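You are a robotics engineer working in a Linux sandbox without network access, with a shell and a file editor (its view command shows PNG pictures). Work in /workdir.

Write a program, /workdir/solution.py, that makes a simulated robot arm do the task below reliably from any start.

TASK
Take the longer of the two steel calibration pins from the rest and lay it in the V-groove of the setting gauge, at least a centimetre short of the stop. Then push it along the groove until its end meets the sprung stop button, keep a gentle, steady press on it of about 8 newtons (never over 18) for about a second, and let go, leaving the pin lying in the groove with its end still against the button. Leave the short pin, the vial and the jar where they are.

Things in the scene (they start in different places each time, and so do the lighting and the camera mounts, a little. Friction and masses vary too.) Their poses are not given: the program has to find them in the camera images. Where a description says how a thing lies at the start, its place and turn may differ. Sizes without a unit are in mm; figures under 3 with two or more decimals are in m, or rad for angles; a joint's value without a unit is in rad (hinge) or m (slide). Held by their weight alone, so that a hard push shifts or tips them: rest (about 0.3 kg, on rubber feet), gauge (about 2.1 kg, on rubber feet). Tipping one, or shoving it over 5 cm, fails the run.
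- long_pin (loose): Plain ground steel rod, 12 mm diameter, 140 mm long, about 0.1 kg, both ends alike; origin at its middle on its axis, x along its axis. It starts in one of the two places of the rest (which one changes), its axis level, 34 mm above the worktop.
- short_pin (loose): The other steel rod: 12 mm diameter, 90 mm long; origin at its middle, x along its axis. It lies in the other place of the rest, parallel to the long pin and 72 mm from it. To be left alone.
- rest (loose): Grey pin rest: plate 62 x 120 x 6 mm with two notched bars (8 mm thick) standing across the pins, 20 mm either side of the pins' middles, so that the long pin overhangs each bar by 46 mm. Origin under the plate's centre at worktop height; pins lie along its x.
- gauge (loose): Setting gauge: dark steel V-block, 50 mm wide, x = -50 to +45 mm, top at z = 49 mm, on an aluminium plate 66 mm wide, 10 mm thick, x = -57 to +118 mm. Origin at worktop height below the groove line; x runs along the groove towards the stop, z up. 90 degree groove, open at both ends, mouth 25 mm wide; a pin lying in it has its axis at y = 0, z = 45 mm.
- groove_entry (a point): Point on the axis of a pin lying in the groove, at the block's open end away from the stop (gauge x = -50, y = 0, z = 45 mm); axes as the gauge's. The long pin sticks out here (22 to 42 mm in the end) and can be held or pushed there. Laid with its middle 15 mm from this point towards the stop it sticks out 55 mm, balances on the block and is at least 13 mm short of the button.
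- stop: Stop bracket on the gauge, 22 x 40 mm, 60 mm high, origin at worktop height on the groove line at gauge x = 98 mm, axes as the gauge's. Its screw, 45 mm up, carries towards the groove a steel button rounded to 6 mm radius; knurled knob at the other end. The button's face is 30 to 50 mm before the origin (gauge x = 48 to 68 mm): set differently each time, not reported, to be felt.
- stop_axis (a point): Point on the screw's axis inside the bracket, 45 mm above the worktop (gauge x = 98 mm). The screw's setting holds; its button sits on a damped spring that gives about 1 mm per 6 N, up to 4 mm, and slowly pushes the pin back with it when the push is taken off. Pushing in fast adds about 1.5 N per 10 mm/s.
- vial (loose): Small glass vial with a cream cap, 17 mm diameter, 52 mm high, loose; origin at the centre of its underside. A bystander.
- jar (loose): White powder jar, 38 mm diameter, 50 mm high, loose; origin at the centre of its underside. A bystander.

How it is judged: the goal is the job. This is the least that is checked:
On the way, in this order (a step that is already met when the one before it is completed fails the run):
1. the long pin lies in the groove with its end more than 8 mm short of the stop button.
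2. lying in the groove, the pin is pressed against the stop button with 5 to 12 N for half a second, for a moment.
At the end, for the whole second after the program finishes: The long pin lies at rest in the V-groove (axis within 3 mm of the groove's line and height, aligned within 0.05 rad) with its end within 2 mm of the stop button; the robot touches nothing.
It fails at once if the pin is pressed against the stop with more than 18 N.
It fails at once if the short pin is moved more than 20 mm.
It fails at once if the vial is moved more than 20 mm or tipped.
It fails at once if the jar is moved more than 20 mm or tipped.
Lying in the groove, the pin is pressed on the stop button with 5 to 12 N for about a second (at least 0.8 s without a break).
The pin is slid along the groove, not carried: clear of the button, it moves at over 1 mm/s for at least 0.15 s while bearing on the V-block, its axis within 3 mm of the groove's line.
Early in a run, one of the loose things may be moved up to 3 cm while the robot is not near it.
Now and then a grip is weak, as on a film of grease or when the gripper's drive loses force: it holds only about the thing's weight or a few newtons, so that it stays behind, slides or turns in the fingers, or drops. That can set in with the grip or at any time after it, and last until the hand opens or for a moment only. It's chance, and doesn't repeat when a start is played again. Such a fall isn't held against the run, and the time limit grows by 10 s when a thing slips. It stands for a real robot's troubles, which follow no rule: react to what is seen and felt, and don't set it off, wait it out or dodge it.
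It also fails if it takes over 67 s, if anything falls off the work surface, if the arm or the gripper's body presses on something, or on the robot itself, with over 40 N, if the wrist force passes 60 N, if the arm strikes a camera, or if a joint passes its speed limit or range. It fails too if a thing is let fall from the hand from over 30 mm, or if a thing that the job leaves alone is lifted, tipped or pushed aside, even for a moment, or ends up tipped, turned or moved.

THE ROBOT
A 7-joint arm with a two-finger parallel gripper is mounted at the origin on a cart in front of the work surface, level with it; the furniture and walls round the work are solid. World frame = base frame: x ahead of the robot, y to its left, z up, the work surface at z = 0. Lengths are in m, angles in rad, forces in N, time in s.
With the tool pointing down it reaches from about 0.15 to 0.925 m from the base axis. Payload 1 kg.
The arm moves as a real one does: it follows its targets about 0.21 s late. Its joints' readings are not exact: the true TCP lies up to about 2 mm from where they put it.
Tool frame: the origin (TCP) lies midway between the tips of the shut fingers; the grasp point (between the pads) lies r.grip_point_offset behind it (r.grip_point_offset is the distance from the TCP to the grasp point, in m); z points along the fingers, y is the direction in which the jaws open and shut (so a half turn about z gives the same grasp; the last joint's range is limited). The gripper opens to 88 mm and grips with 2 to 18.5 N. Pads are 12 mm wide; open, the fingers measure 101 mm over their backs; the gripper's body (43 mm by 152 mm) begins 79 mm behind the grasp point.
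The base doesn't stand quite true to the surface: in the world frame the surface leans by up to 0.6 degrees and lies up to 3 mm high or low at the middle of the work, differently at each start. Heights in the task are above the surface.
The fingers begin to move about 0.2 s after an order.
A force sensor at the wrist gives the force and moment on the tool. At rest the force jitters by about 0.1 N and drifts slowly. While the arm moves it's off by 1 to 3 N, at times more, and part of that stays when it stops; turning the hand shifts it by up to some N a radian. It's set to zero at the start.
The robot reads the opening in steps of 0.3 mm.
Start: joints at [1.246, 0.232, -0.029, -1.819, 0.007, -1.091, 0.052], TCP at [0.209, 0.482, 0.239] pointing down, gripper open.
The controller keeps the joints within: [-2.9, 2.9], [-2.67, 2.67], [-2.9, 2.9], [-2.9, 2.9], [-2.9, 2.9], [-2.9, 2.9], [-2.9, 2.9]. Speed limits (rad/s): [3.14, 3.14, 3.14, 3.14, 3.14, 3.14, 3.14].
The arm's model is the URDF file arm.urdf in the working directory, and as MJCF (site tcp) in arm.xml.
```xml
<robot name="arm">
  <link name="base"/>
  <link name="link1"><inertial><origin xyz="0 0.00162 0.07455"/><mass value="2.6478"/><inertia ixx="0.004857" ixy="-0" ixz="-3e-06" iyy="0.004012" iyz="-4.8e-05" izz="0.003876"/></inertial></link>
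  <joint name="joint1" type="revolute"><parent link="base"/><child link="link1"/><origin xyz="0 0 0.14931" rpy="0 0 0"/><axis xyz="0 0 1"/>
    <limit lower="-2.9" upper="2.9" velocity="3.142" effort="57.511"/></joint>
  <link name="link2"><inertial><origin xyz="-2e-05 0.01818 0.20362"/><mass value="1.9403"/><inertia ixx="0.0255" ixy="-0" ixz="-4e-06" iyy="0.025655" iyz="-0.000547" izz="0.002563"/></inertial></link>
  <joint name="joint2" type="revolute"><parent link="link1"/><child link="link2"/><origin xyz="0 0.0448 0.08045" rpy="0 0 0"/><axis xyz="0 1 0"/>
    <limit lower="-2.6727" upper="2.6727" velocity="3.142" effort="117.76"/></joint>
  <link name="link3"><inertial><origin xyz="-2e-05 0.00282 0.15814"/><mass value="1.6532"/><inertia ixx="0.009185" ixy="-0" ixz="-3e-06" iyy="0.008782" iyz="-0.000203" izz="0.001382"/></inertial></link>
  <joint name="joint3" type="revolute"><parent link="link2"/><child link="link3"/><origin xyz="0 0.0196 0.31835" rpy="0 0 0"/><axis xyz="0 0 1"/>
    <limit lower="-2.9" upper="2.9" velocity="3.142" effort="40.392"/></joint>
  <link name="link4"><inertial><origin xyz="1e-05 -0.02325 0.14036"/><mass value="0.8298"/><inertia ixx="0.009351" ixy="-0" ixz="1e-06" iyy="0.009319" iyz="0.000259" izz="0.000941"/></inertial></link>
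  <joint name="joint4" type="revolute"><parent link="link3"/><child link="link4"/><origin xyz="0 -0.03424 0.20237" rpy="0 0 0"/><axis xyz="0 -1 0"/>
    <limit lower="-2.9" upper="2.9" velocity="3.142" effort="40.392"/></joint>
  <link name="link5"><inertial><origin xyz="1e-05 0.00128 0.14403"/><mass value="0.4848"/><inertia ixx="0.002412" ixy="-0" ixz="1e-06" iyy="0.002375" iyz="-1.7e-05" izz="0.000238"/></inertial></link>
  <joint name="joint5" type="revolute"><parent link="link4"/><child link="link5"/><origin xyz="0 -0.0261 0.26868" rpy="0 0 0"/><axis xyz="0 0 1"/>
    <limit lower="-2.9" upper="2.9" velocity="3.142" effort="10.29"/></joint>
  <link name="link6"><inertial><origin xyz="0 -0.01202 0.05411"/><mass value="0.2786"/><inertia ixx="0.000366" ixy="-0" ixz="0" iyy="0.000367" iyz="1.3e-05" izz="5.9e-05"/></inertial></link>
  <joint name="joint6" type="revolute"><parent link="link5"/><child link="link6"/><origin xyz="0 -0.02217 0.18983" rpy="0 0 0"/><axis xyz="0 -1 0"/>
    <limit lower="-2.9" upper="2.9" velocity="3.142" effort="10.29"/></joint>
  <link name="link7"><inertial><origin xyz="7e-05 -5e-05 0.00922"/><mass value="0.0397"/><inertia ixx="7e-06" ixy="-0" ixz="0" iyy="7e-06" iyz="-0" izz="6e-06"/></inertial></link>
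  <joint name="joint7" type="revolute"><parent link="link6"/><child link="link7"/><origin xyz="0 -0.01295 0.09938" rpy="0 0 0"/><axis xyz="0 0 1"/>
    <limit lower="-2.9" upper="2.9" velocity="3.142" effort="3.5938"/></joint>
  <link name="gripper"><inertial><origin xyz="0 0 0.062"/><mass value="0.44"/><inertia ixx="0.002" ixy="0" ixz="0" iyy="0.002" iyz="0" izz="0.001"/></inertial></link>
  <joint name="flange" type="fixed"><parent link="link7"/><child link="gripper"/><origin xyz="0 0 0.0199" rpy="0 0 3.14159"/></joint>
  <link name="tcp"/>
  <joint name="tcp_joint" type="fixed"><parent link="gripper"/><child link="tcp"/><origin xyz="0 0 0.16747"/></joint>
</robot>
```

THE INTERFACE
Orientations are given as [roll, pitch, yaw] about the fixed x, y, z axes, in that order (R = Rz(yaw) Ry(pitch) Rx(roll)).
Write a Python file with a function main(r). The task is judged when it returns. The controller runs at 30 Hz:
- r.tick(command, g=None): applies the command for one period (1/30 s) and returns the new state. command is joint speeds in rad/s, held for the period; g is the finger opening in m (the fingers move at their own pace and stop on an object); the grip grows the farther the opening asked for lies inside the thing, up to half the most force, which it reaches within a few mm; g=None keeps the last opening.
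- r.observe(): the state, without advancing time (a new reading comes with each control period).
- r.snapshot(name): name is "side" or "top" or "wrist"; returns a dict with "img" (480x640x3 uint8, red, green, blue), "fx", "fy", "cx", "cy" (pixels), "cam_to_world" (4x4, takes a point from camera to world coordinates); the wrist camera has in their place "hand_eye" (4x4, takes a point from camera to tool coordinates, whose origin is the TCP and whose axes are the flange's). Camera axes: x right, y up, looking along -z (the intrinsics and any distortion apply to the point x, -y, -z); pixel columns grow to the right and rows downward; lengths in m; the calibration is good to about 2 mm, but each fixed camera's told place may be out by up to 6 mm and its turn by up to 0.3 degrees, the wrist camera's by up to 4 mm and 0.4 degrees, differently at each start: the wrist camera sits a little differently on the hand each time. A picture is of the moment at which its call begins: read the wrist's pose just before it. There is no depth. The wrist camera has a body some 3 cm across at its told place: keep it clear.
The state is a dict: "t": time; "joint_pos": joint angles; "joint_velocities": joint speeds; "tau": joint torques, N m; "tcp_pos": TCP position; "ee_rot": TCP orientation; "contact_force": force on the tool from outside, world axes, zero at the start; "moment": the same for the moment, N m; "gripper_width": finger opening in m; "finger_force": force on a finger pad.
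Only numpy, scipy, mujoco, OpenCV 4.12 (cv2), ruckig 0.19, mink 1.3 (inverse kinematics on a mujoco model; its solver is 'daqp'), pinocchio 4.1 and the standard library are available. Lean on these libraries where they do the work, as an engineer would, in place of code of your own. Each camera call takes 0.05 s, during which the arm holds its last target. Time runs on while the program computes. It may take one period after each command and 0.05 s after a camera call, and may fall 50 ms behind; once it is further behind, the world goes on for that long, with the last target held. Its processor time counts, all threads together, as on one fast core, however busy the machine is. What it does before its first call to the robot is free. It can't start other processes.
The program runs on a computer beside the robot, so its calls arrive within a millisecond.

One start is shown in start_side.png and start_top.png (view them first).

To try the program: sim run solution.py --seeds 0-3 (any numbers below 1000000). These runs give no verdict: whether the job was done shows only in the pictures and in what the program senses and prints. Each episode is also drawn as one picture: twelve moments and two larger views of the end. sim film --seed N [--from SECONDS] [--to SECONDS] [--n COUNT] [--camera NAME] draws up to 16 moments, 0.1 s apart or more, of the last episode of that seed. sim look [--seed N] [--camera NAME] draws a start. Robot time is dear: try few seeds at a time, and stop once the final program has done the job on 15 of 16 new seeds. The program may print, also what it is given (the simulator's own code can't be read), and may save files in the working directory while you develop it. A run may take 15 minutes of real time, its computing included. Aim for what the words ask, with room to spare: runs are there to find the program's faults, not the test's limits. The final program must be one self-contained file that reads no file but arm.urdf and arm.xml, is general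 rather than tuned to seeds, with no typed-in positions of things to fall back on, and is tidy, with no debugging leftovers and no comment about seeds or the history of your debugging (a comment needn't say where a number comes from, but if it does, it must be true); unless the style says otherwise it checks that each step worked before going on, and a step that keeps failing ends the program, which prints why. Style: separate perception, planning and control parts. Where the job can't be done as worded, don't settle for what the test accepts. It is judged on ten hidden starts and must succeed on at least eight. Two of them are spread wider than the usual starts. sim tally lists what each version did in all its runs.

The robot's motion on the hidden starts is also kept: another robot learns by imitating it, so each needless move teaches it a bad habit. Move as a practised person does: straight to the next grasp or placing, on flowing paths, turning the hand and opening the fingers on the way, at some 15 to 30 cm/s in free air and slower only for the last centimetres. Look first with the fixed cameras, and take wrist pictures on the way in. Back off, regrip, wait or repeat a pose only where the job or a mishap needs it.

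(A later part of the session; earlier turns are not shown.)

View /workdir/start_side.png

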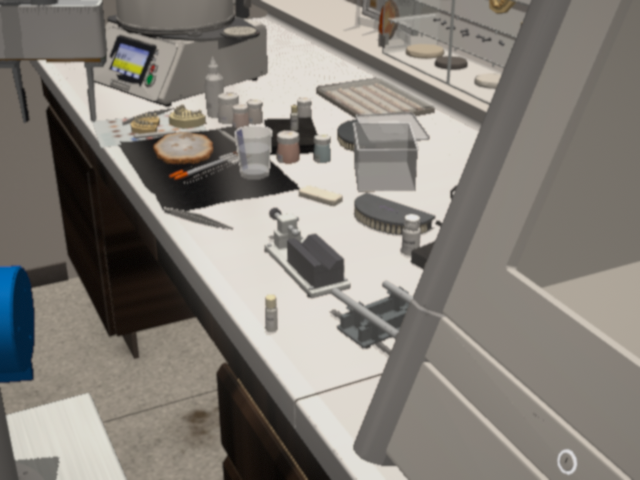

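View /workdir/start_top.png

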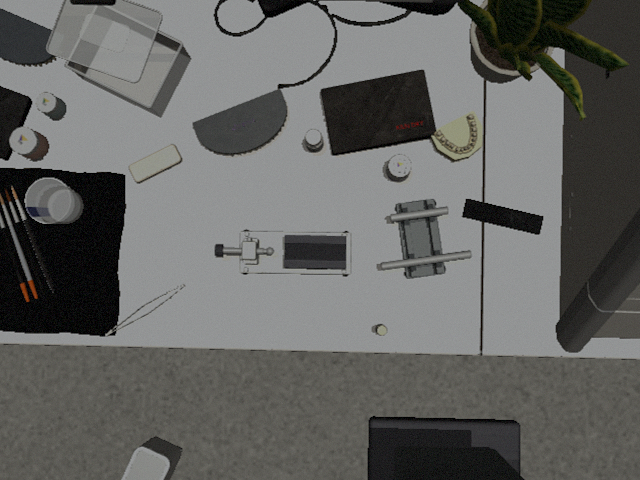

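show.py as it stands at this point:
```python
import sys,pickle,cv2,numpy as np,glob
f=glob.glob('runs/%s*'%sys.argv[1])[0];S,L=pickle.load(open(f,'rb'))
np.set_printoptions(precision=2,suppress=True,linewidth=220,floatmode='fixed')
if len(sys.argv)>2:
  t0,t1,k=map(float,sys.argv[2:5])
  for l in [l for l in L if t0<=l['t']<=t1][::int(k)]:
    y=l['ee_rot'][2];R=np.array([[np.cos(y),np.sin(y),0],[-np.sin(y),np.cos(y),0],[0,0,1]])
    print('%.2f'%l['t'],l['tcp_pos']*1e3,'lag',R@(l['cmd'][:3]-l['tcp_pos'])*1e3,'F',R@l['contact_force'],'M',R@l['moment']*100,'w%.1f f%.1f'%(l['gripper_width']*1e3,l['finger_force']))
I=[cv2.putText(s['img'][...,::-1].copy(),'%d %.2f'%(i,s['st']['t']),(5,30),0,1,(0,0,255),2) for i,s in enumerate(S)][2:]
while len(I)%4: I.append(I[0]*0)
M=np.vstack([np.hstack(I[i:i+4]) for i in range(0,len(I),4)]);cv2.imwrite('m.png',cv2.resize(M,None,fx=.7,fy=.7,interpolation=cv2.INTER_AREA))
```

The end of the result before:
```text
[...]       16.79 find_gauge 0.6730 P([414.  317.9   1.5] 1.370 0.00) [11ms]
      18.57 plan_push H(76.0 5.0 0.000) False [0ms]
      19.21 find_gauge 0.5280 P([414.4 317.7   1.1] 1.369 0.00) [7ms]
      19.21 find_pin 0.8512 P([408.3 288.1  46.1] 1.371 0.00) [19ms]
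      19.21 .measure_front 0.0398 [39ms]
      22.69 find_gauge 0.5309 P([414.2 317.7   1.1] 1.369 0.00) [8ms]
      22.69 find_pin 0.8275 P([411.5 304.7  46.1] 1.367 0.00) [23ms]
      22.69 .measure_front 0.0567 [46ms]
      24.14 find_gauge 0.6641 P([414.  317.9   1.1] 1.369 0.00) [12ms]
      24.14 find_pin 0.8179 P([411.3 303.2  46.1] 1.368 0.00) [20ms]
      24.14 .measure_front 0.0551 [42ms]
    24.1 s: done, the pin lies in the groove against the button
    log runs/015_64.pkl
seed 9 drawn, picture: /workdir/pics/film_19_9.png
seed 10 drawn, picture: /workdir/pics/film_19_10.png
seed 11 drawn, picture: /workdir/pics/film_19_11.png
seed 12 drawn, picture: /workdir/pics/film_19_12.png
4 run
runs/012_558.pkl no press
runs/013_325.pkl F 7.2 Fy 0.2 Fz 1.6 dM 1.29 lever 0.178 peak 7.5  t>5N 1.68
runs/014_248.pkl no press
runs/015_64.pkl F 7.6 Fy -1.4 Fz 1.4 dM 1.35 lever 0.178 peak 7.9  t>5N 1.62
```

```bash
cd /workdir; python3 show.py 014 5 11 4; cp m.png m0.png; python3 show.py 012 5.8 9.8 4; cp m.png m1.png; python3 show.py 015 5 9.2 4
```

View /workdir/m0.png

View /workdir/m1.png

View /workdir/m.png

```text
5.01 [492.44 208.92  63.19] lag [ 31.64 -14.59  -0.54] F [-0.25  0.01 -1.85] M [ 0.72  5.76 -0.21] w11.6 f9.2
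5.19 [513.31 234.74  63.01] lag [ 29.50 -17.76  -0.37] F [ 0.30  0.48 -1.45] M [-0.21  3.03 -0.95] w11.6 f9.2
5.33 [527.99 252.62  63.04] lag [ 36.04 -25.39  -0.40] F [ 0.09 -0.44 -1.24] M [ 0.86 -1.92 -1.25] w11.9 f0.7
5.58 [551.24 282.54  61.90] lag [ 20.28 -19.40   0.75] F [-0.65  2.51 -0.33] M [63.29 23.42 18.18] w12.6 f10.8
5.71 [560.00 293.61  61.21] lag [ 13.34 -11.69   1.43] F [-4.09  7.28  0.38] M [153.32  73.30  21.38] w14.2 f11.8
5.84 [563.27 301.09  60.28] lag [3.34 1.06 2.36] F [-1.90  8.23  1.73] M [170.88  59.92  24.49] w15.2 f13.1
5.97 [562.30 303.43  60.53] lag [-1.71 10.05  2.12] F [-0.21  4.45  0.64] M [94.95 26.50 13.34] w14.7 f10.2
6.11 [558.41 302.69  62.06] lag [-3.89 15.85  0.59] F [ 1.26  0.26 -0.89] M [ 9.39 -5.07  0.12] w13.7 f7.6
6.24 [550.23 298.38  62.97] lag [-3.15 16.85 -0.32] F [ 1.11 -0.16 -0.89] M [-0.73  0.28 -1.29] w12.1 f3.4
6.38 [540.32 294.55  63.13] lag [-3.28 13.06 -0.49] F [ 1.03 -0.30 -0.39] M [-0.05  0.53 -0.90] w11.9 f0.0
6.51 [532.66 291.47  63.21] lag [-1.81  5.17 -0.96] F [ 1.42 -0.83 -0.14] M [ 1.27  1.23 -1.02] w11.9 f0.0
6.64 [529.66 290.32  62.50] lag [-1.31  2.00 -7.85] F [ 1.46 -0.20  0.03] M [ 0.75  0.78 -0.98] w11.9 f0.0
6.78 [529.19 289.76  58.96] lag [ -0.86   1.42 -14.98] F [ 1.18 -0.03 -0.13] M [ 0.15 -0.30 -1.29] w11.9 f0.0
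6.91 [528.72 288.64  49.61] lag [  0.14   0.72 -16.30] F [ 1.02 -0.28 -0.07] M [-0.10  0.91 -1.20] w11.9 f0.0
7.04 [528.19 288.75  38.77] lag [ -0.08   0.22 -16.12] F [ 1.23  0.02 -0.28] M [-0.30 -0.21 -0.67] w11.9 f0.0
7.17 [528.16 288.62  28.05] lag [  0.04   0.16 -16.07] F [ 0.70 -0.01 -0.08] M [-0.46  0.67 -1.10] w11.9 f0.0
7.31 [528.19 288.49  17.43] lag [  0.17   0.17 -13.56] F [ 0.73  0.19 -0.11] M [-0.28  0.88 -1.86] w11.9 f0.0
7.44 [529.33 288.65   9.62] lag [ 0.26  1.32 -6.31] F [ 0.71 -0.20  9.74] M [-16.84   8.51  -1.93] w11.9 f5.4
7.58 [533.67 289.30   9.54] lag [ 0.56  5.69 -3.64] F [ 0.22 -2.07 12.67] M [-51.57  15.41  -2.55] w11.9 f6.3
7.71 [533.47 289.07   9.17] lag [0.74 5.45 0.42] F [ 0.48 -1.46  6.20] M [-28.28  15.38  -2.18] w17.5 f3.2
7.84 [531.84 288.68   9.09] lag [0.77 3.78 0.53] F [ 0.59 -1.13  6.70] M [-35.37   9.12  -2.56] w20.9 f3.9
7.97 [531.05 288.59   9.46] lag [0.69 2.98 0.16] F [ 0.47 -1.35  4.45] M [-27.20  14.80  -1.64] w20.9 f2.4
8.16 [529.19 288.86   9.58] lag [0.02 1.22 3.16] F [ 0.48 -1.36  4.03] M [-26.73  11.37  -2.97] w20.9 f2.2
8.29 [526.27 288.34  10.70] lag [-0.10 -1.74 17.38] F [ 0.83  0.07 -0.17] M [ 1.32 -0.18 -0.93] w26.6 f0.0
8.43 [524.44 287.63  19.94] lag [ 0.18 -3.68 27.68] F [ 1.15  0.13 -0.96] M [ 0.10  0.83 -1.29] w29.7 f0.0
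8.56 [526.73 288.26  37.62] lag [ 0.08 -1.31 20.86] F [ 1.02 -0.02  0.27] M [-1.19  0.17 -1.62] w29.9 f0.0
8.74 [528.34 288.88  54.43] lag [-0.35 -1.99  4.88] F [1.44 0.01 0.17] M [-0.55  0.72 -1.27] w29.9 f0.0
8.93 [530.84 288.74  58.95] lag [-1.86 -4.20 -0.03] F [ 1.28 -0.24 -0.22] M [ 0.37 -0.02 -1.24] w29.9 f0.0
9.06 [534.13 288.12  59.46] lag [-0.91 -1.74 -8.91] F [ 0.96  0.13 -0.38] M [-1.02  0.12 -1.28] w29.9 f0.0
9.19 [535.65 287.97  53.96] lag [ -0.81  -0.74 -16.67] F [ 1.16  0.03 -0.10] M [ 0.63  0.81 -1.13] w29.9 f0.0
9.32 [537.49 287.44  43.71] lag [ -0.35   0.56 -19.71] F [ 0.82  0.13 -0.70] M [ 0.03  0.79 -1.46] w29.9 f0.0
9.46 [537.22 287.20  30.60] lag [ -0.42  -0.20 -19.70] F [ 0.68  0.28 -0.44] M [-0.47  0.50 -0.70] w29.9 f0.0
9.59 [537.38 286.85  17.73] lag [ -0.35  -0.54 -12.97] F [ 0.83  0.45 -0.28] M [-0.07 -0.01 -0.62] w29.9 f0.0
9.72 [537.56 286.40   8.99] lag [ 0.07 -0.48 -4.31] F [ 0.96  0.10 -0.17] M [ 0.42  1.09 -1.26] w29.9 f0.0
9.86 [538.10 286.39   6.07] lag [ 0.14  0.06 -3.06] F [ 0.61 -0.19  0.25] M [-0.05  0.43 -0.79] w29.9 f0.0
9.99 [538.40 286.52   4.35] lag [ 0.05  0.37 -4.01] F [ 0.89 -0.15 -0.16] M [-0.50  0.16 -1.27] w29.9 f0.0
10.12 [538.29 286.55   1.85] lag [ 0.00  0.27 -4.01] F [0.93 0.12 0.01] M [-0.13  0.43 -1.57] w29.9 f0.0
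10.26 [538.17 286.52  -0.48] lag [ 0.02  0.15 -1.85] F [0.93 0.67 4.44] M [24.96  2.48 -1.23] w29.9 f2.3
10.44 [538.23 286.54  -0.55] lag [0.00 0.20 0.05] F [0.29 2.32 7.18] M [59.80 12.84  0.42] w29.9 f3.6
10.57 [536.42 286.48  -0.67] lag [-0.14 -1.60  0.20] F [ 0.95  5.41 10.58] M [109.32   2.10  -0.65] w15.7 f5.4
10.71 [536.90 286.58  -0.65] lag [-0.19 -1.11  0.17] F [0.13 3.08 8.94] M [62.04 14.14 -0.47] w11.4 f14.2
10.84 [538.66 287.07  -0.43] lag [-0.47  0.70 -0.05] F [ 0.69 -1.65  1.39] M [-25.06   4.91  -1.10] w17.0 f0.7
10.97 [538.53 287.20  -0.41] lag [-0.61  0.57  3.05] F [ 0.93 -1.38  1.46] M [-24.67   0.31  -1.05] w20.6 f0.7
5.81 [529.69 131.49  63.57] lag [29.67 18.23 -0.62] F [-1.02 -0.57 -1.09] M [-0.31  4.95 -0.55] w11.6 f9.2
5.99 [515.13 160.53  63.84] lag [29.04 19.30 -0.89] F [-0.09 -0.41 -1.29] M [ 0.40  2.85 -0.16] w11.6 f9.2
6.12 [504.91 181.31  63.90] lag [36.28 25.31 -0.95] F [-0.52 -0.91 -0.46] M [ 0.22  3.31 -0.18] w11.6 f9.2
6.31 [489.99 212.43  64.03] lag [28.00 22.28 -1.07] F [ 0.21 -0.38 -0.92] M [-1.01 -5.67 -0.07] w11.9 f0.5
6.58 [468.39 254.70  64.33] lag [ 9.79 12.42 -1.37] F [0.53 0.20 0.17] M [ 2.13 -2.05  0.05] w11.9 f0.0
6.72 [462.31 264.22  64.23] lag [ 4.53  8.78 -1.28] F [ 0.31 -0.59 -0.44] M [ 0.11 -0.08  0.46] w11.9 f0.0
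6.85 [458.29 268.79  63.97] lag [-2.75 -6.20 -1.02] F [ 0.31  0.06 -0.09] M [ 1.94 -0.97 -0.67] w11.9 f0.0
6.98 [460.92 266.45  64.26] lag [ -5.19 -15.48  -1.30] F [ 0.01 -0.41  0.13] M [ 1.62 -0.47 -0.79] w11.9 f0.0
7.12 [470.71 259.76  64.42] lag [ -5.38 -16.68  -1.46] F [-0.03 -0.10 -0.10] M [ 0.02  0.51 -0.37] w11.9 f0.0
7.25 [481.13 253.40  63.97] lag [ -6.15 -17.33  -1.02] F [ 0.36 -0.41  0.21] M [ 0.37  0.15 -0.40] w11.9 f0.0
7.38 [491.83 246.71  63.72] lag [ -6.70 -17.59  -0.76] F [ 0.22  0.05 -0.53] M [ 0.13 -0.31  0.05] w11.9 f0.0
7.52 [502.67 239.85  63.64] lag [ -7.11 -16.17  -0.68] F [ 0.01  0.52 -0.09] M [-0.58 -0.02 -0.37] w11.9 f0.0
7.65 [512.38 233.36  63.59] lag [-3.94 -6.81 -0.64] F [ 0.24 -0.54  0.20] M [-1.89  0.07  0.01] w11.9 f0.0
7.78 [516.91 229.79  63.50] lag [-1.38 -1.64 -3.60] F [-0.11 -0.61  0.27] M [ 0.14  0.33 -0.19] w11.9 f0.0
7.92 [518.32 228.93  61.53] lag [ -0.81  -0.08 -11.91] F [-0.16  0.03 -0.18] M [ 0.41  0.21 -0.74] w11.9 f0.0
8.05 [519.98 229.45  54.98] lag [ -1.64   1.45 -16.03] F [-0.46 -0.04  0.11] M [-0.00 -0.60 -0.21] w11.9 f0.0
8.18 [519.35 228.98  44.82] lag [ -1.05   0.92 -16.53] F [-0.00 -0.37  0.09] M [ 0.68 -0.17 -0.55] w11.9 f0.0
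8.32 [519.11 228.64  34.24] lag [ -0.67   0.75 -16.62] F [-0.28 -0.37  0.30] M [ 0.22 -0.17 -0.54] w11.9 f0.0
8.45 [519.10 228.48  23.65] lag [ -0.51   0.77 -16.50] F [-0.10 -0.00  0.02] M [ 0.92 -0.12 -0.71] w11.9 f0.0
8.58 [518.98 228.37  13.38] lag [ -0.38   0.67 -10.21] F [-0.06 -0.21 -0.20] M [ 0.15  0.40 -0.15] w11.9 f0.0
8.72 [518.86 228.26   6.92] lag [-0.25  0.58 -3.76] F [-0.08 -0.39  1.43] M [-6.89  2.72 -0.10] w11.9 f0.8
8.85 [519.57 228.34   5.14] lag [-0.47  1.25 -3.64] F [-0.26 -0.53  0.91] M [-5.32  0.45 -0.69] w11.9 f0.3
8.98 [519.07 228.47   3.20] lag [-0.49  0.74 -3.99] F [-0.11 -0.25  0.05] M [-0.08 -0.17 -0.01] w11.9 f0.0
9.12 [518.74 228.48   1.00] lag [-0.45  0.41 -1.84] F [-0.39 -0.21  0.16] M [-0.63 -0.12  0.12] w11.9 f0.0
9.25 [518.86 228.47   0.14] lag [-0.46  0.53 -0.97] F [-0.24 -0.28  0.22] M [ 0.11 -0.68  0.39] w11.9 f0.0
9.38 [518.98 228.45  -0.06] lag [-0.47  0.66 -0.78] F [ 0.01 -0.35  0.26] M [-0.07 -0.44 -0.82] w11.9 f0.0
9.52 [519.07 228.42  -0.09] lag [-0.45  0.75 -0.75] F [ 0.03 -0.44  0.47] M [-0.72 -0.40 -0.26] w20.1 f0.0
9.65 [519.07 228.44  -0.09] lag [-0.47  0.75 -0.75] F [ 0.07 -0.42  0.35] M [-1.58 -0.59 -0.61] w20.9 f0.0
5.02 [521.19  83.39  63.18] lag [7.68 3.96 4.39] F [-0.72 -0.33 -0.58] M [-0.73  0.76  1.57] w11.6 f9.2
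5.20 [514.67  91.91  67.76] lag [25.73  8.09 -0.20] F [-0.20  0.27 -0.83] M [ 0.17 -3.40  2.23] w11.9 f0.7
5.33 [504.82 105.96  68.58] lag [34.24 10.45 -1.02] F [-0.78  0.11 -0.21] M [-1.14 -1.09  2.26] w11.9 f0.0
5.58 [483.37 140.00  68.99] lag [24.27 10.21 -1.43] F [-0.88  0.03 -0.40] M [-0.16 -2.33  1.61] w11.9 f0.0
5.72 [475.10 154.13  69.02] lag [18.44  6.22 -1.45] F [-0.60  0.12 -0.36] M [ 0.67 -1.93  0.63] w11.9 f0.0
5.85 [470.06 165.86  69.02] lag [ 1.53  3.66 -1.46] F [-0.69 -0.24  0.41] M [ 0.42 -5.02  1.25] w11.9 f0.0
5.98 [468.15 167.36  68.63] lag [-12.94   3.95  -1.07] F [-0.09 -0.04  0.02] M [ 1.86 -4.31  1.62] w11.9 f0.0
6.12 [467.14 159.59  68.33] lag [-18.42   4.04  -0.76] F [-0.67  0.21  0.59] M [ 0.35 -2.86  1.22] w11.9 f0.0
6.25 [467.05 147.25  68.26] lag [-19.22   4.42  -0.70] F [0.04 0.36 0.09] M [ 0.29 -1.91  1.58] w11.9 f0.0
6.38 [467.09 134.27  68.27] lag [-19.37   4.88  -0.71] F [-0.52 -0.09 -0.32] M [ 0.74 -2.36  1.39] w11.9 f0.0
6.52 [467.08 121.13  68.29] lag [-19.34   5.28  -0.72] F [-0.58  0.15  0.02] M [ 0.17 -2.21  1.44] w11.9 f0.0
6.65 [467.06 107.91  68.28] lag [-19.23   5.66  -0.72] F [-0.98  0.13  0.68] M [ 0.71 -2.00  1.32] w11.9 f0.0
6.78 [467.04  94.68  68.29] lag [-19.11   6.04  -0.72] F [-0.17 -0.19  0.36] M [ 0.16 -1.96  1.99] w11.9 f0.0
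6.92 [467.00  81.48  68.29] lag [-16.67   5.74  -0.72] F [ 0.18 -0.53  0.64] M [ 1.40 -2.07  1.31] w11.9 f0.0
7.05 [466.92  70.09  68.29] lag [-7.02  3.08 -0.72] F [-0.62 -0.52 -0.44] M [ 1.84 -0.37  1.31] w11.9 f0.0
7.18 [466.90  64.71  68.19] lag [-1.87  1.53 -3.69] F [-0.53  0.42  0.43] M [ 0.63 -1.22  1.52] w11.9 f0.0
7.32 [467.48  62.33  66.98] lag [  0.59   1.37 -12.75] F [-0.65  0.25  0.48] M [ 0.47 -1.11  1.43] w11.9 f0.0
7.45 [467.33  62.03  59.67] lag [  0.83   1.13 -16.11] F [-0.92 -0.17  0.59] M [ 0.26 -2.28  2.19] w11.9 f0.0
7.58 [466.90  62.37  49.38] lag [  0.38   0.83 -16.48] F [-0.67 -0.15  0.71] M [ 0.93 -1.72  1.26] w11.9 f0.0
7.72 [466.81  62.36  38.74] lag [  0.36   0.74 -16.51] F [-0.51 -0.02  0.17] M [-0.20 -2.41  1.82] w11.9 f0.0
7.85 [466.85  62.30  28.12] lag [  0.43   0.76 -16.37] F [-0.64 -0.13  0.18] M [ 0.06 -2.88  1.57] w11.9 f0.0
7.98 [466.74  62.28  17.84] lag [  0.42   0.64 -10.14] F [-0.54  0.15  0.05] M [ 0.59 -2.51  2.55] w11.9 f0.0
8.12 [466.48  62.38  11.30] lag [ 0.24  0.43 -3.61] F [-0.43  0.11  0.03] M [ 0.58 -2.22  2.24] w11.9 f0.0
8.25 [466.84  62.44   9.22] lag [ 0.30  0.79 -3.19] F [-0.59 -0.31  0.09] M [ 0.75 -2.43  1.53] w11.9 f0.0
8.38 [467.09  62.51   7.66] lag [ 0.30  1.05 -3.92] F [-0.86 -0.19  0.08] M [ 0.72 -2.30  2.16] w11.9 f0.0
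8.52 [466.88  62.60   5.61] lag [ 0.15  0.88 -1.92] F [-0.60 -0.14 -0.12] M [ 0.74 -2.23  1.43] w11.9 f0.0
8.65 [466.82  62.63   4.64] lag [ 0.10  0.83 -0.95] F [-0.46 -0.04  0.17] M [ 0.93 -2.03  2.05] w11.9 f0.0
8.78 [466.88  62.60   4.39] lag [ 0.15  0.88 -0.70] F [-0.52  0.05  0.21] M [ 1.11 -2.11  1.55] w11.9 f0.0
8.92 [466.88  62.58   4.31] lag [ 0.17  0.87 -0.61] F [-0.52  0.11  0.19] M [ 0.82 -1.92  0.96] w19.3 f0.0
9.05 [466.87  62.58   4.26] lag [ 0.16  0.86 -0.57] F [-0.32 -0.08  0.10] M [ 0.54 -2.38  1.69] w20.9 f0.0
```

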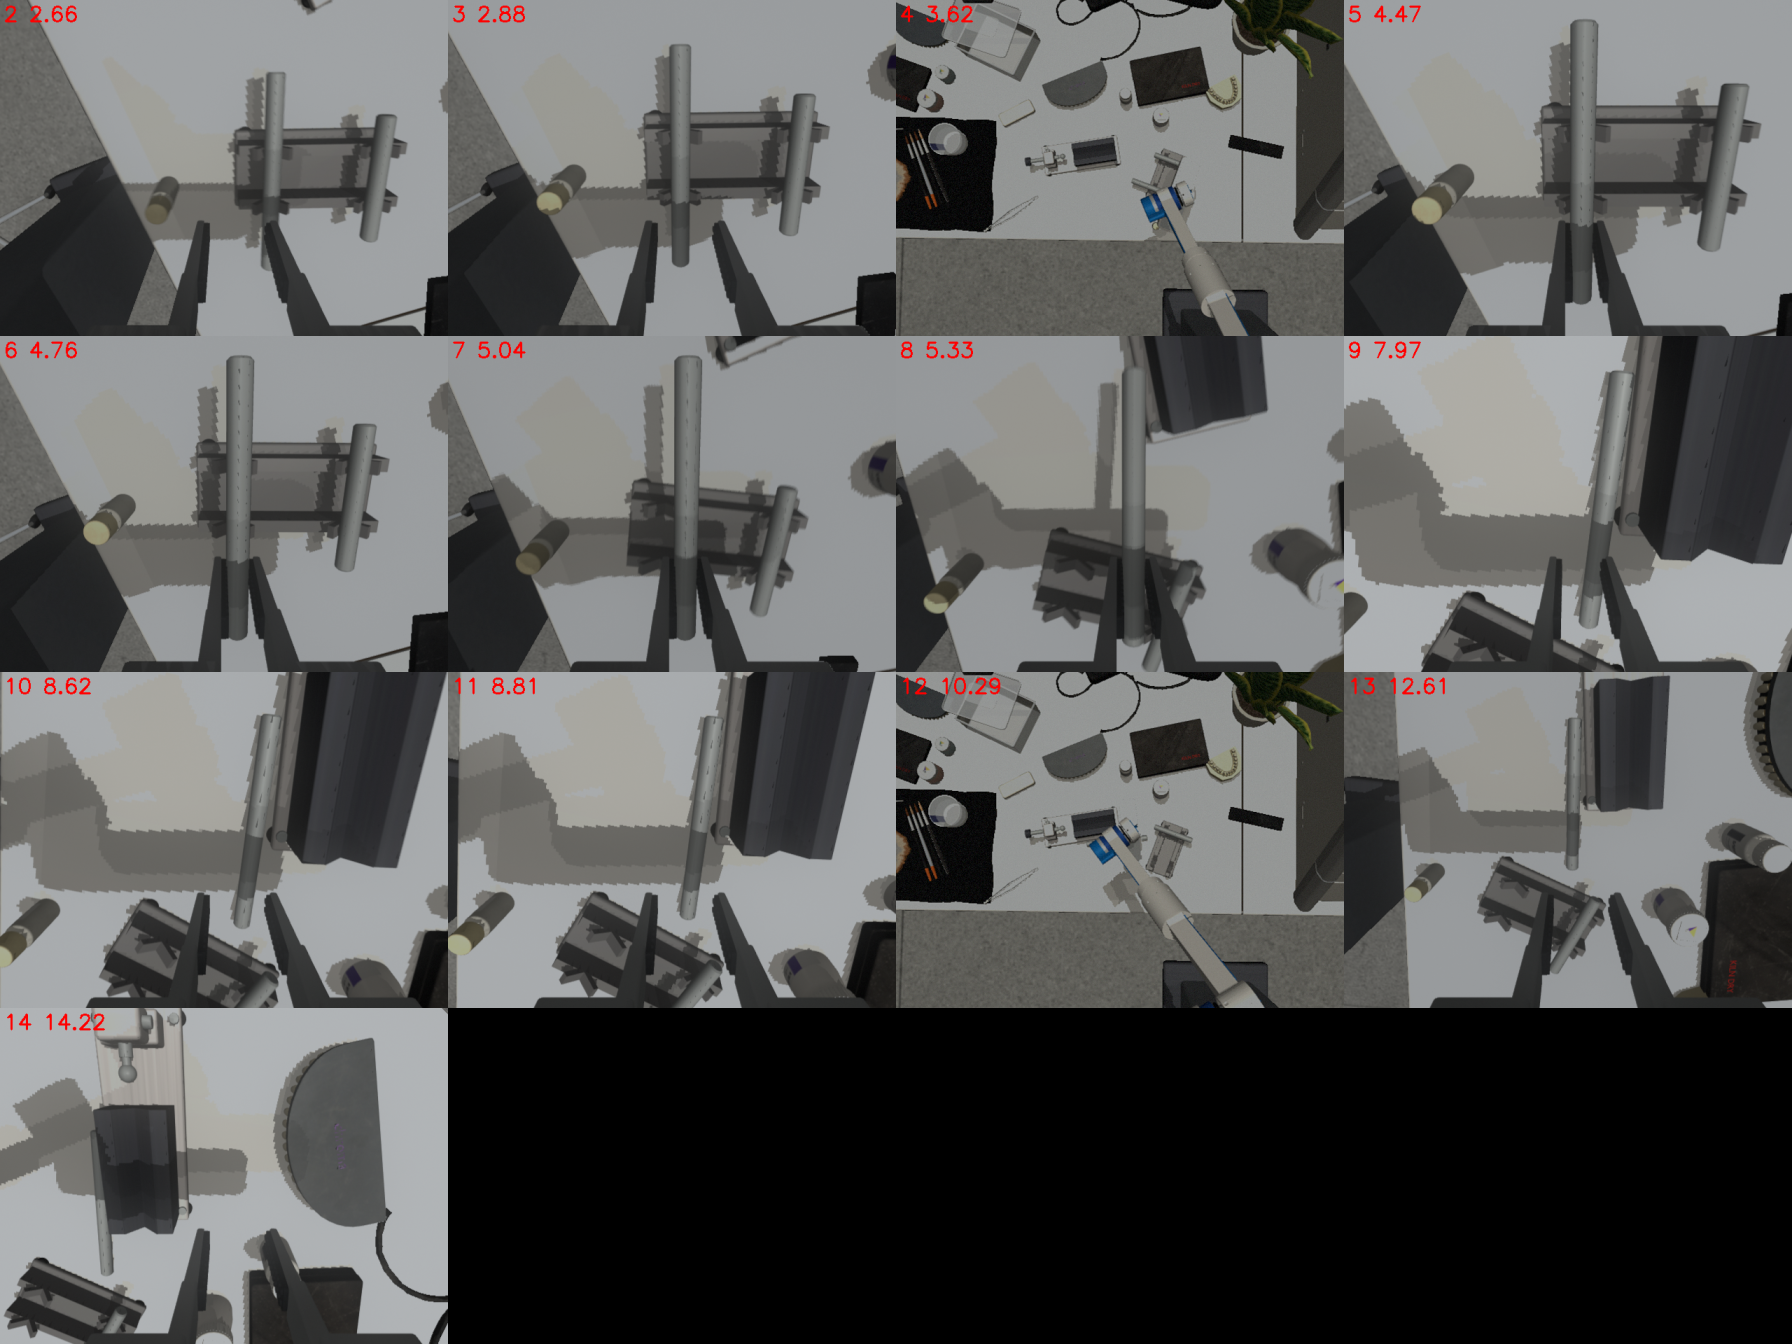

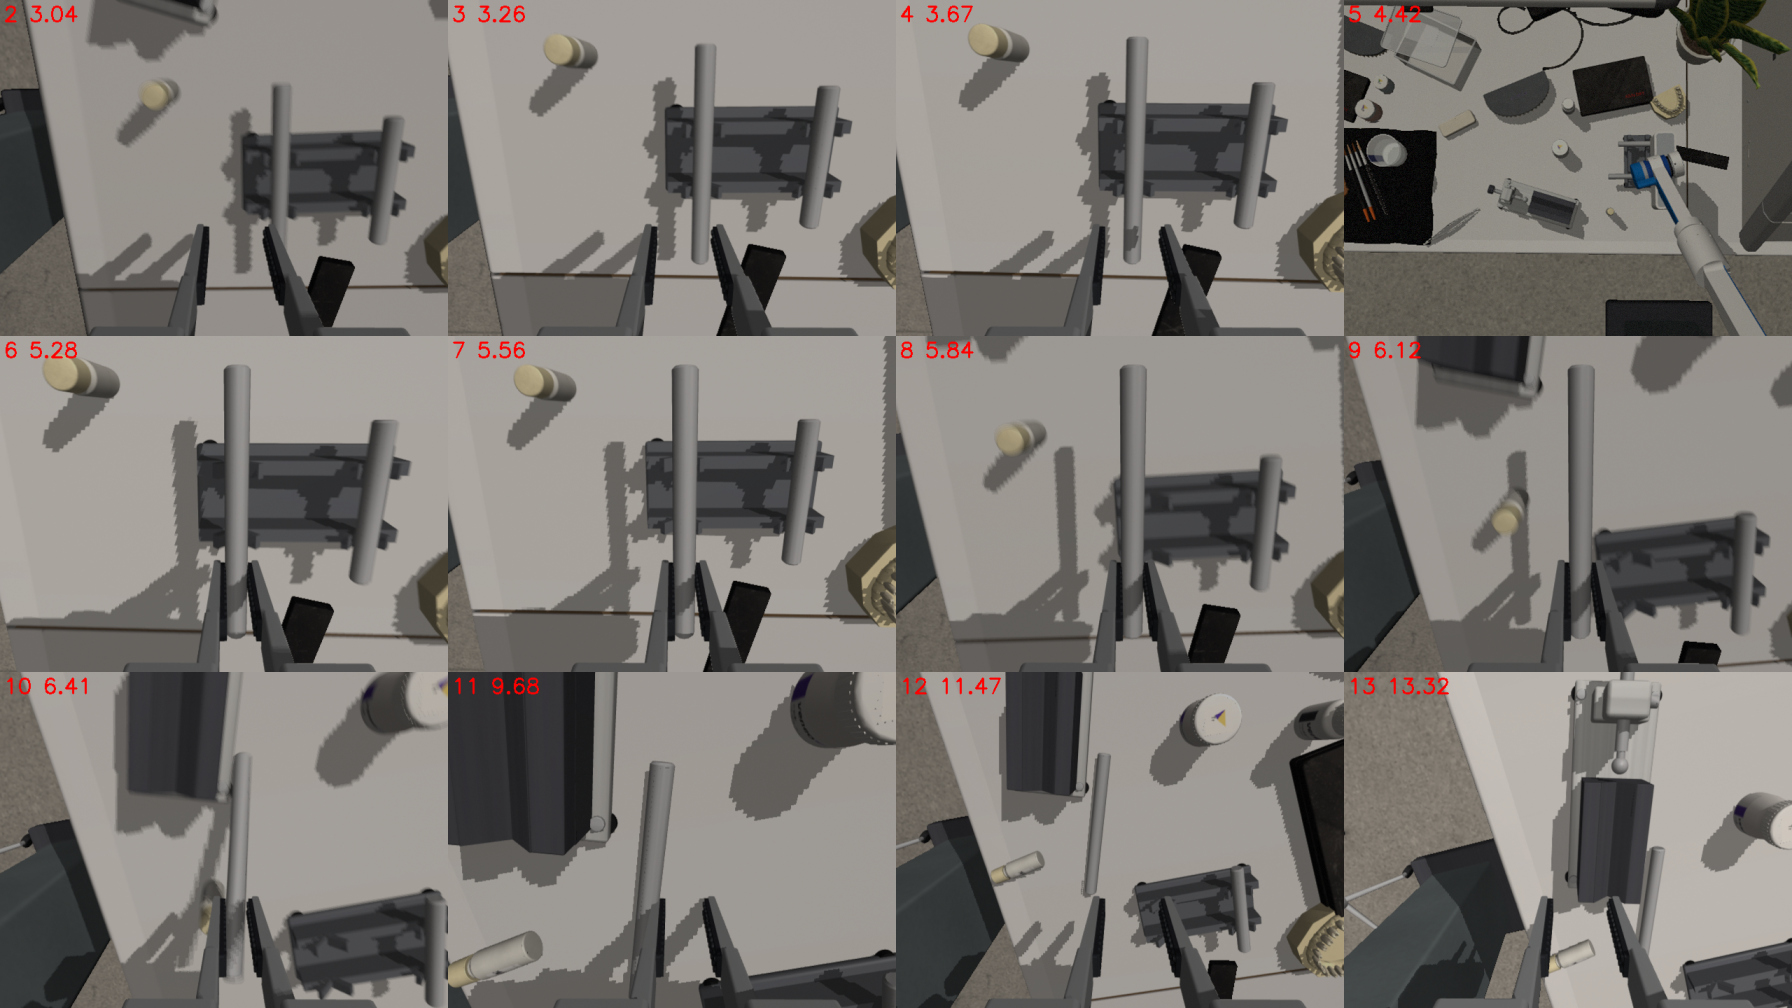

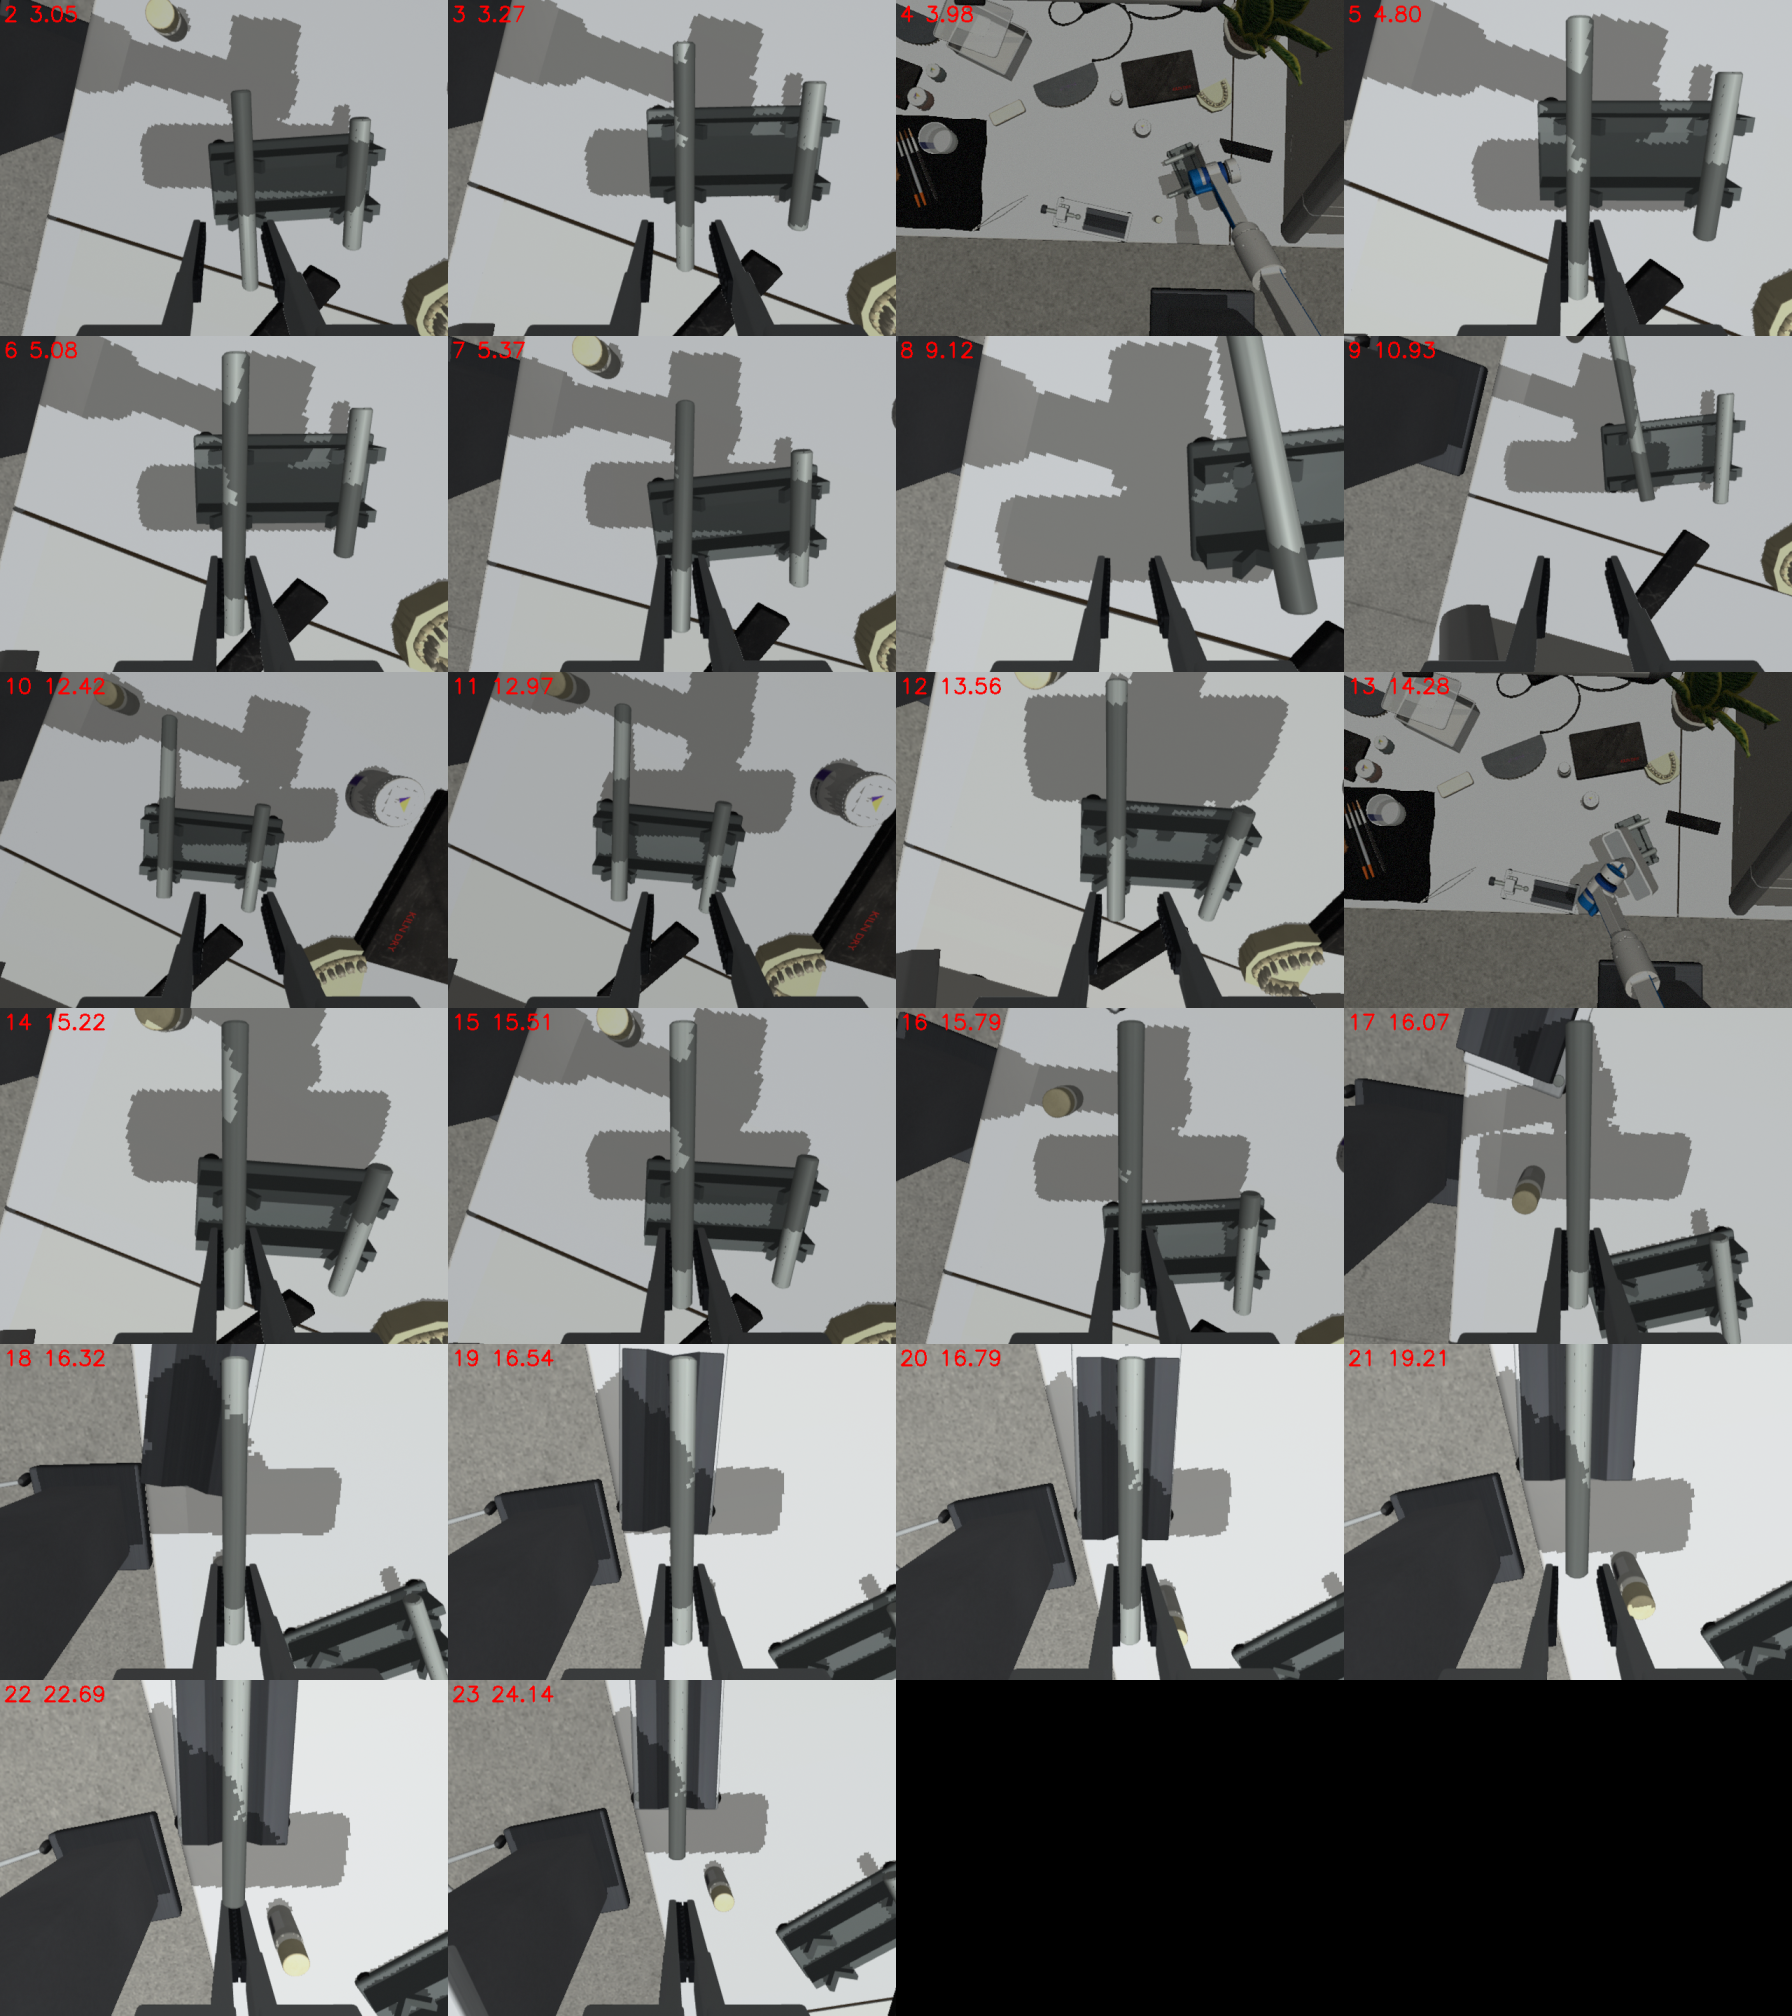

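```bash
cd /workdir; python3 - <<'E'
import pickle,glob,numpy as np
np.set_printoptions(precision=0,suppress=True,linewidth=250)
for f in sorted(glob.glob('runs/*.pkl'))[3:]:
    S,L=pickle.load(open(f,'rb'))
    if len(L)<100: continue
    t=np.array([l['t'] for l in L]);P=np.array([l['tcp_pos'] for l in L]);y=np.array([l['ee_rot'][2] for l in L])
    u=np.c_[np.cos(y),np.sin(y),0*y];v=np.c_[-np.sin(y),np.cos(y),0*y]
    M=(np.array([l['moment'] for l in L])*v).sum(1);Fx=(np.array([l['contact_force'] for l in L])*u).sum(1)
    i=np.argmax([l['finger_force']>7 for l in L]);k=slice(i+12,i+62)
    m=np.convolve(M-M[i-5:i-1].mean(),np.ones(3)/3)[:len(M)]
    print(f[5:8],(m[k]*100).round().astype(int))
E
```

```text
003 [ 0 -2 -4 -2  1  4  5  5  4  4  4  4  5  4  4  3  4  5  4  4  3  1  1  0  1  2  3  3  3  4  4  4  5  5  5  5  5  5  6  8 10 11 11 11 11  7  4  0  0  0]
004 [ 3  3  2  3  3  3  3  3  3  3  3  4  4  4  4  4  4  3  2  1  0  0  0  1  0  0 -2 -3 -3 -4 -4 -4 -5 -5 -4 -4 -3 -3 -2 -2 -2 -2 -2 -2 -2 -2 -2 -2 -2 -2]
005 [5 3 2 2 2 3 3 3 3 4 5 5 6 5 5 5 6 6 5 5 4 4 5 5 6 6 5 5 5 5 6 6 5 5 5 5 6 6 6 6 6 6 6 7 7 7 7 6 7 6]
006 [ 2  0 -1  1  3  3  3  2  2  2  2  2  2  2  2  2  3  3  3  3  2  2  2  2  1  0 -1 -1 -3 -4 -4 -4 -4 -3 -2  0  1  2  3  3  2  1  0  0  0  1  1  1  0  0]
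007 [0 2 4 4 3 3 3 3 3 4 4 4 3 3 5 6 6 6 5 4 3 3 4 5 5 5 4 4 4 4 4 3 3 3 3 3 4 5 4 2 2 3 4 4 5 5 5 5 4 4]
009 [2 2 3 3 3 3 4 3 4 4 4 4 4 4 5 5 6 5 4 3 2 3 4 4 5 4 3 2 2 3 2 2 2 2 2 2 2 3 3 4 4 5 5 5 5 5 4 4 4 4]
010 [1 4 5 5 4 4 4 4 4 5 6 7 7 7 6 6 5 5 5 4 3 4 5 5 5 5 4 3 3 4 4 3 3 2 2 3 3 4 5 5 5 5 5 5 5 5 5 5 5 5]
011 [2 3 3 3 3 3 3 4 3 4 4 4 5 4 4 4 5 4 3 3 2 3 3 3 3 3 2 2 2 2 2 2 1 1 1 2 2 2 2 2 2 3 4 4 4 3 3 3 3 3]
012 [ 1  3  3  3  3  4  4  4  4  4  4  5  5  5  5  5  5  6  5  4  3  3  3  4  4  4  3  1 -1 -3  0  1  3  0 -1 -1 -1  0  0 -1 -1 -1  0  0  0  0  0  0  0  1]
013 [ 1  0  1  3  4  3  3  3  3  3  3  2  3  2  3  3  3  3  2  0 -1 -1  0  1  1  2  2  2  2  2  2  2  3  3  3  3  3  3  2  2  1  1  1  0  0  0  0 -1  0  0]
014 [-3  1  4  5  5  4  4  4  4  4  5  6  7  8  7  7  6  6  6  5  4  3  4  4  3  1  7 13 21 22 24 25 43 60 74 65 63 59 59 51 43 35 25 14  3 -4  0  4  5  2]
015 [ 2  2  3  3  3  3  3  3  3  4  4  4  2  0  1  3  4  2  0 -1 -1  0  1  1  1  0  0 -1 -2 -2 -2 -1 -1  0 -1  0 -1  0  0  0  1  1  0  0  0  0  0  0  1  1]
```

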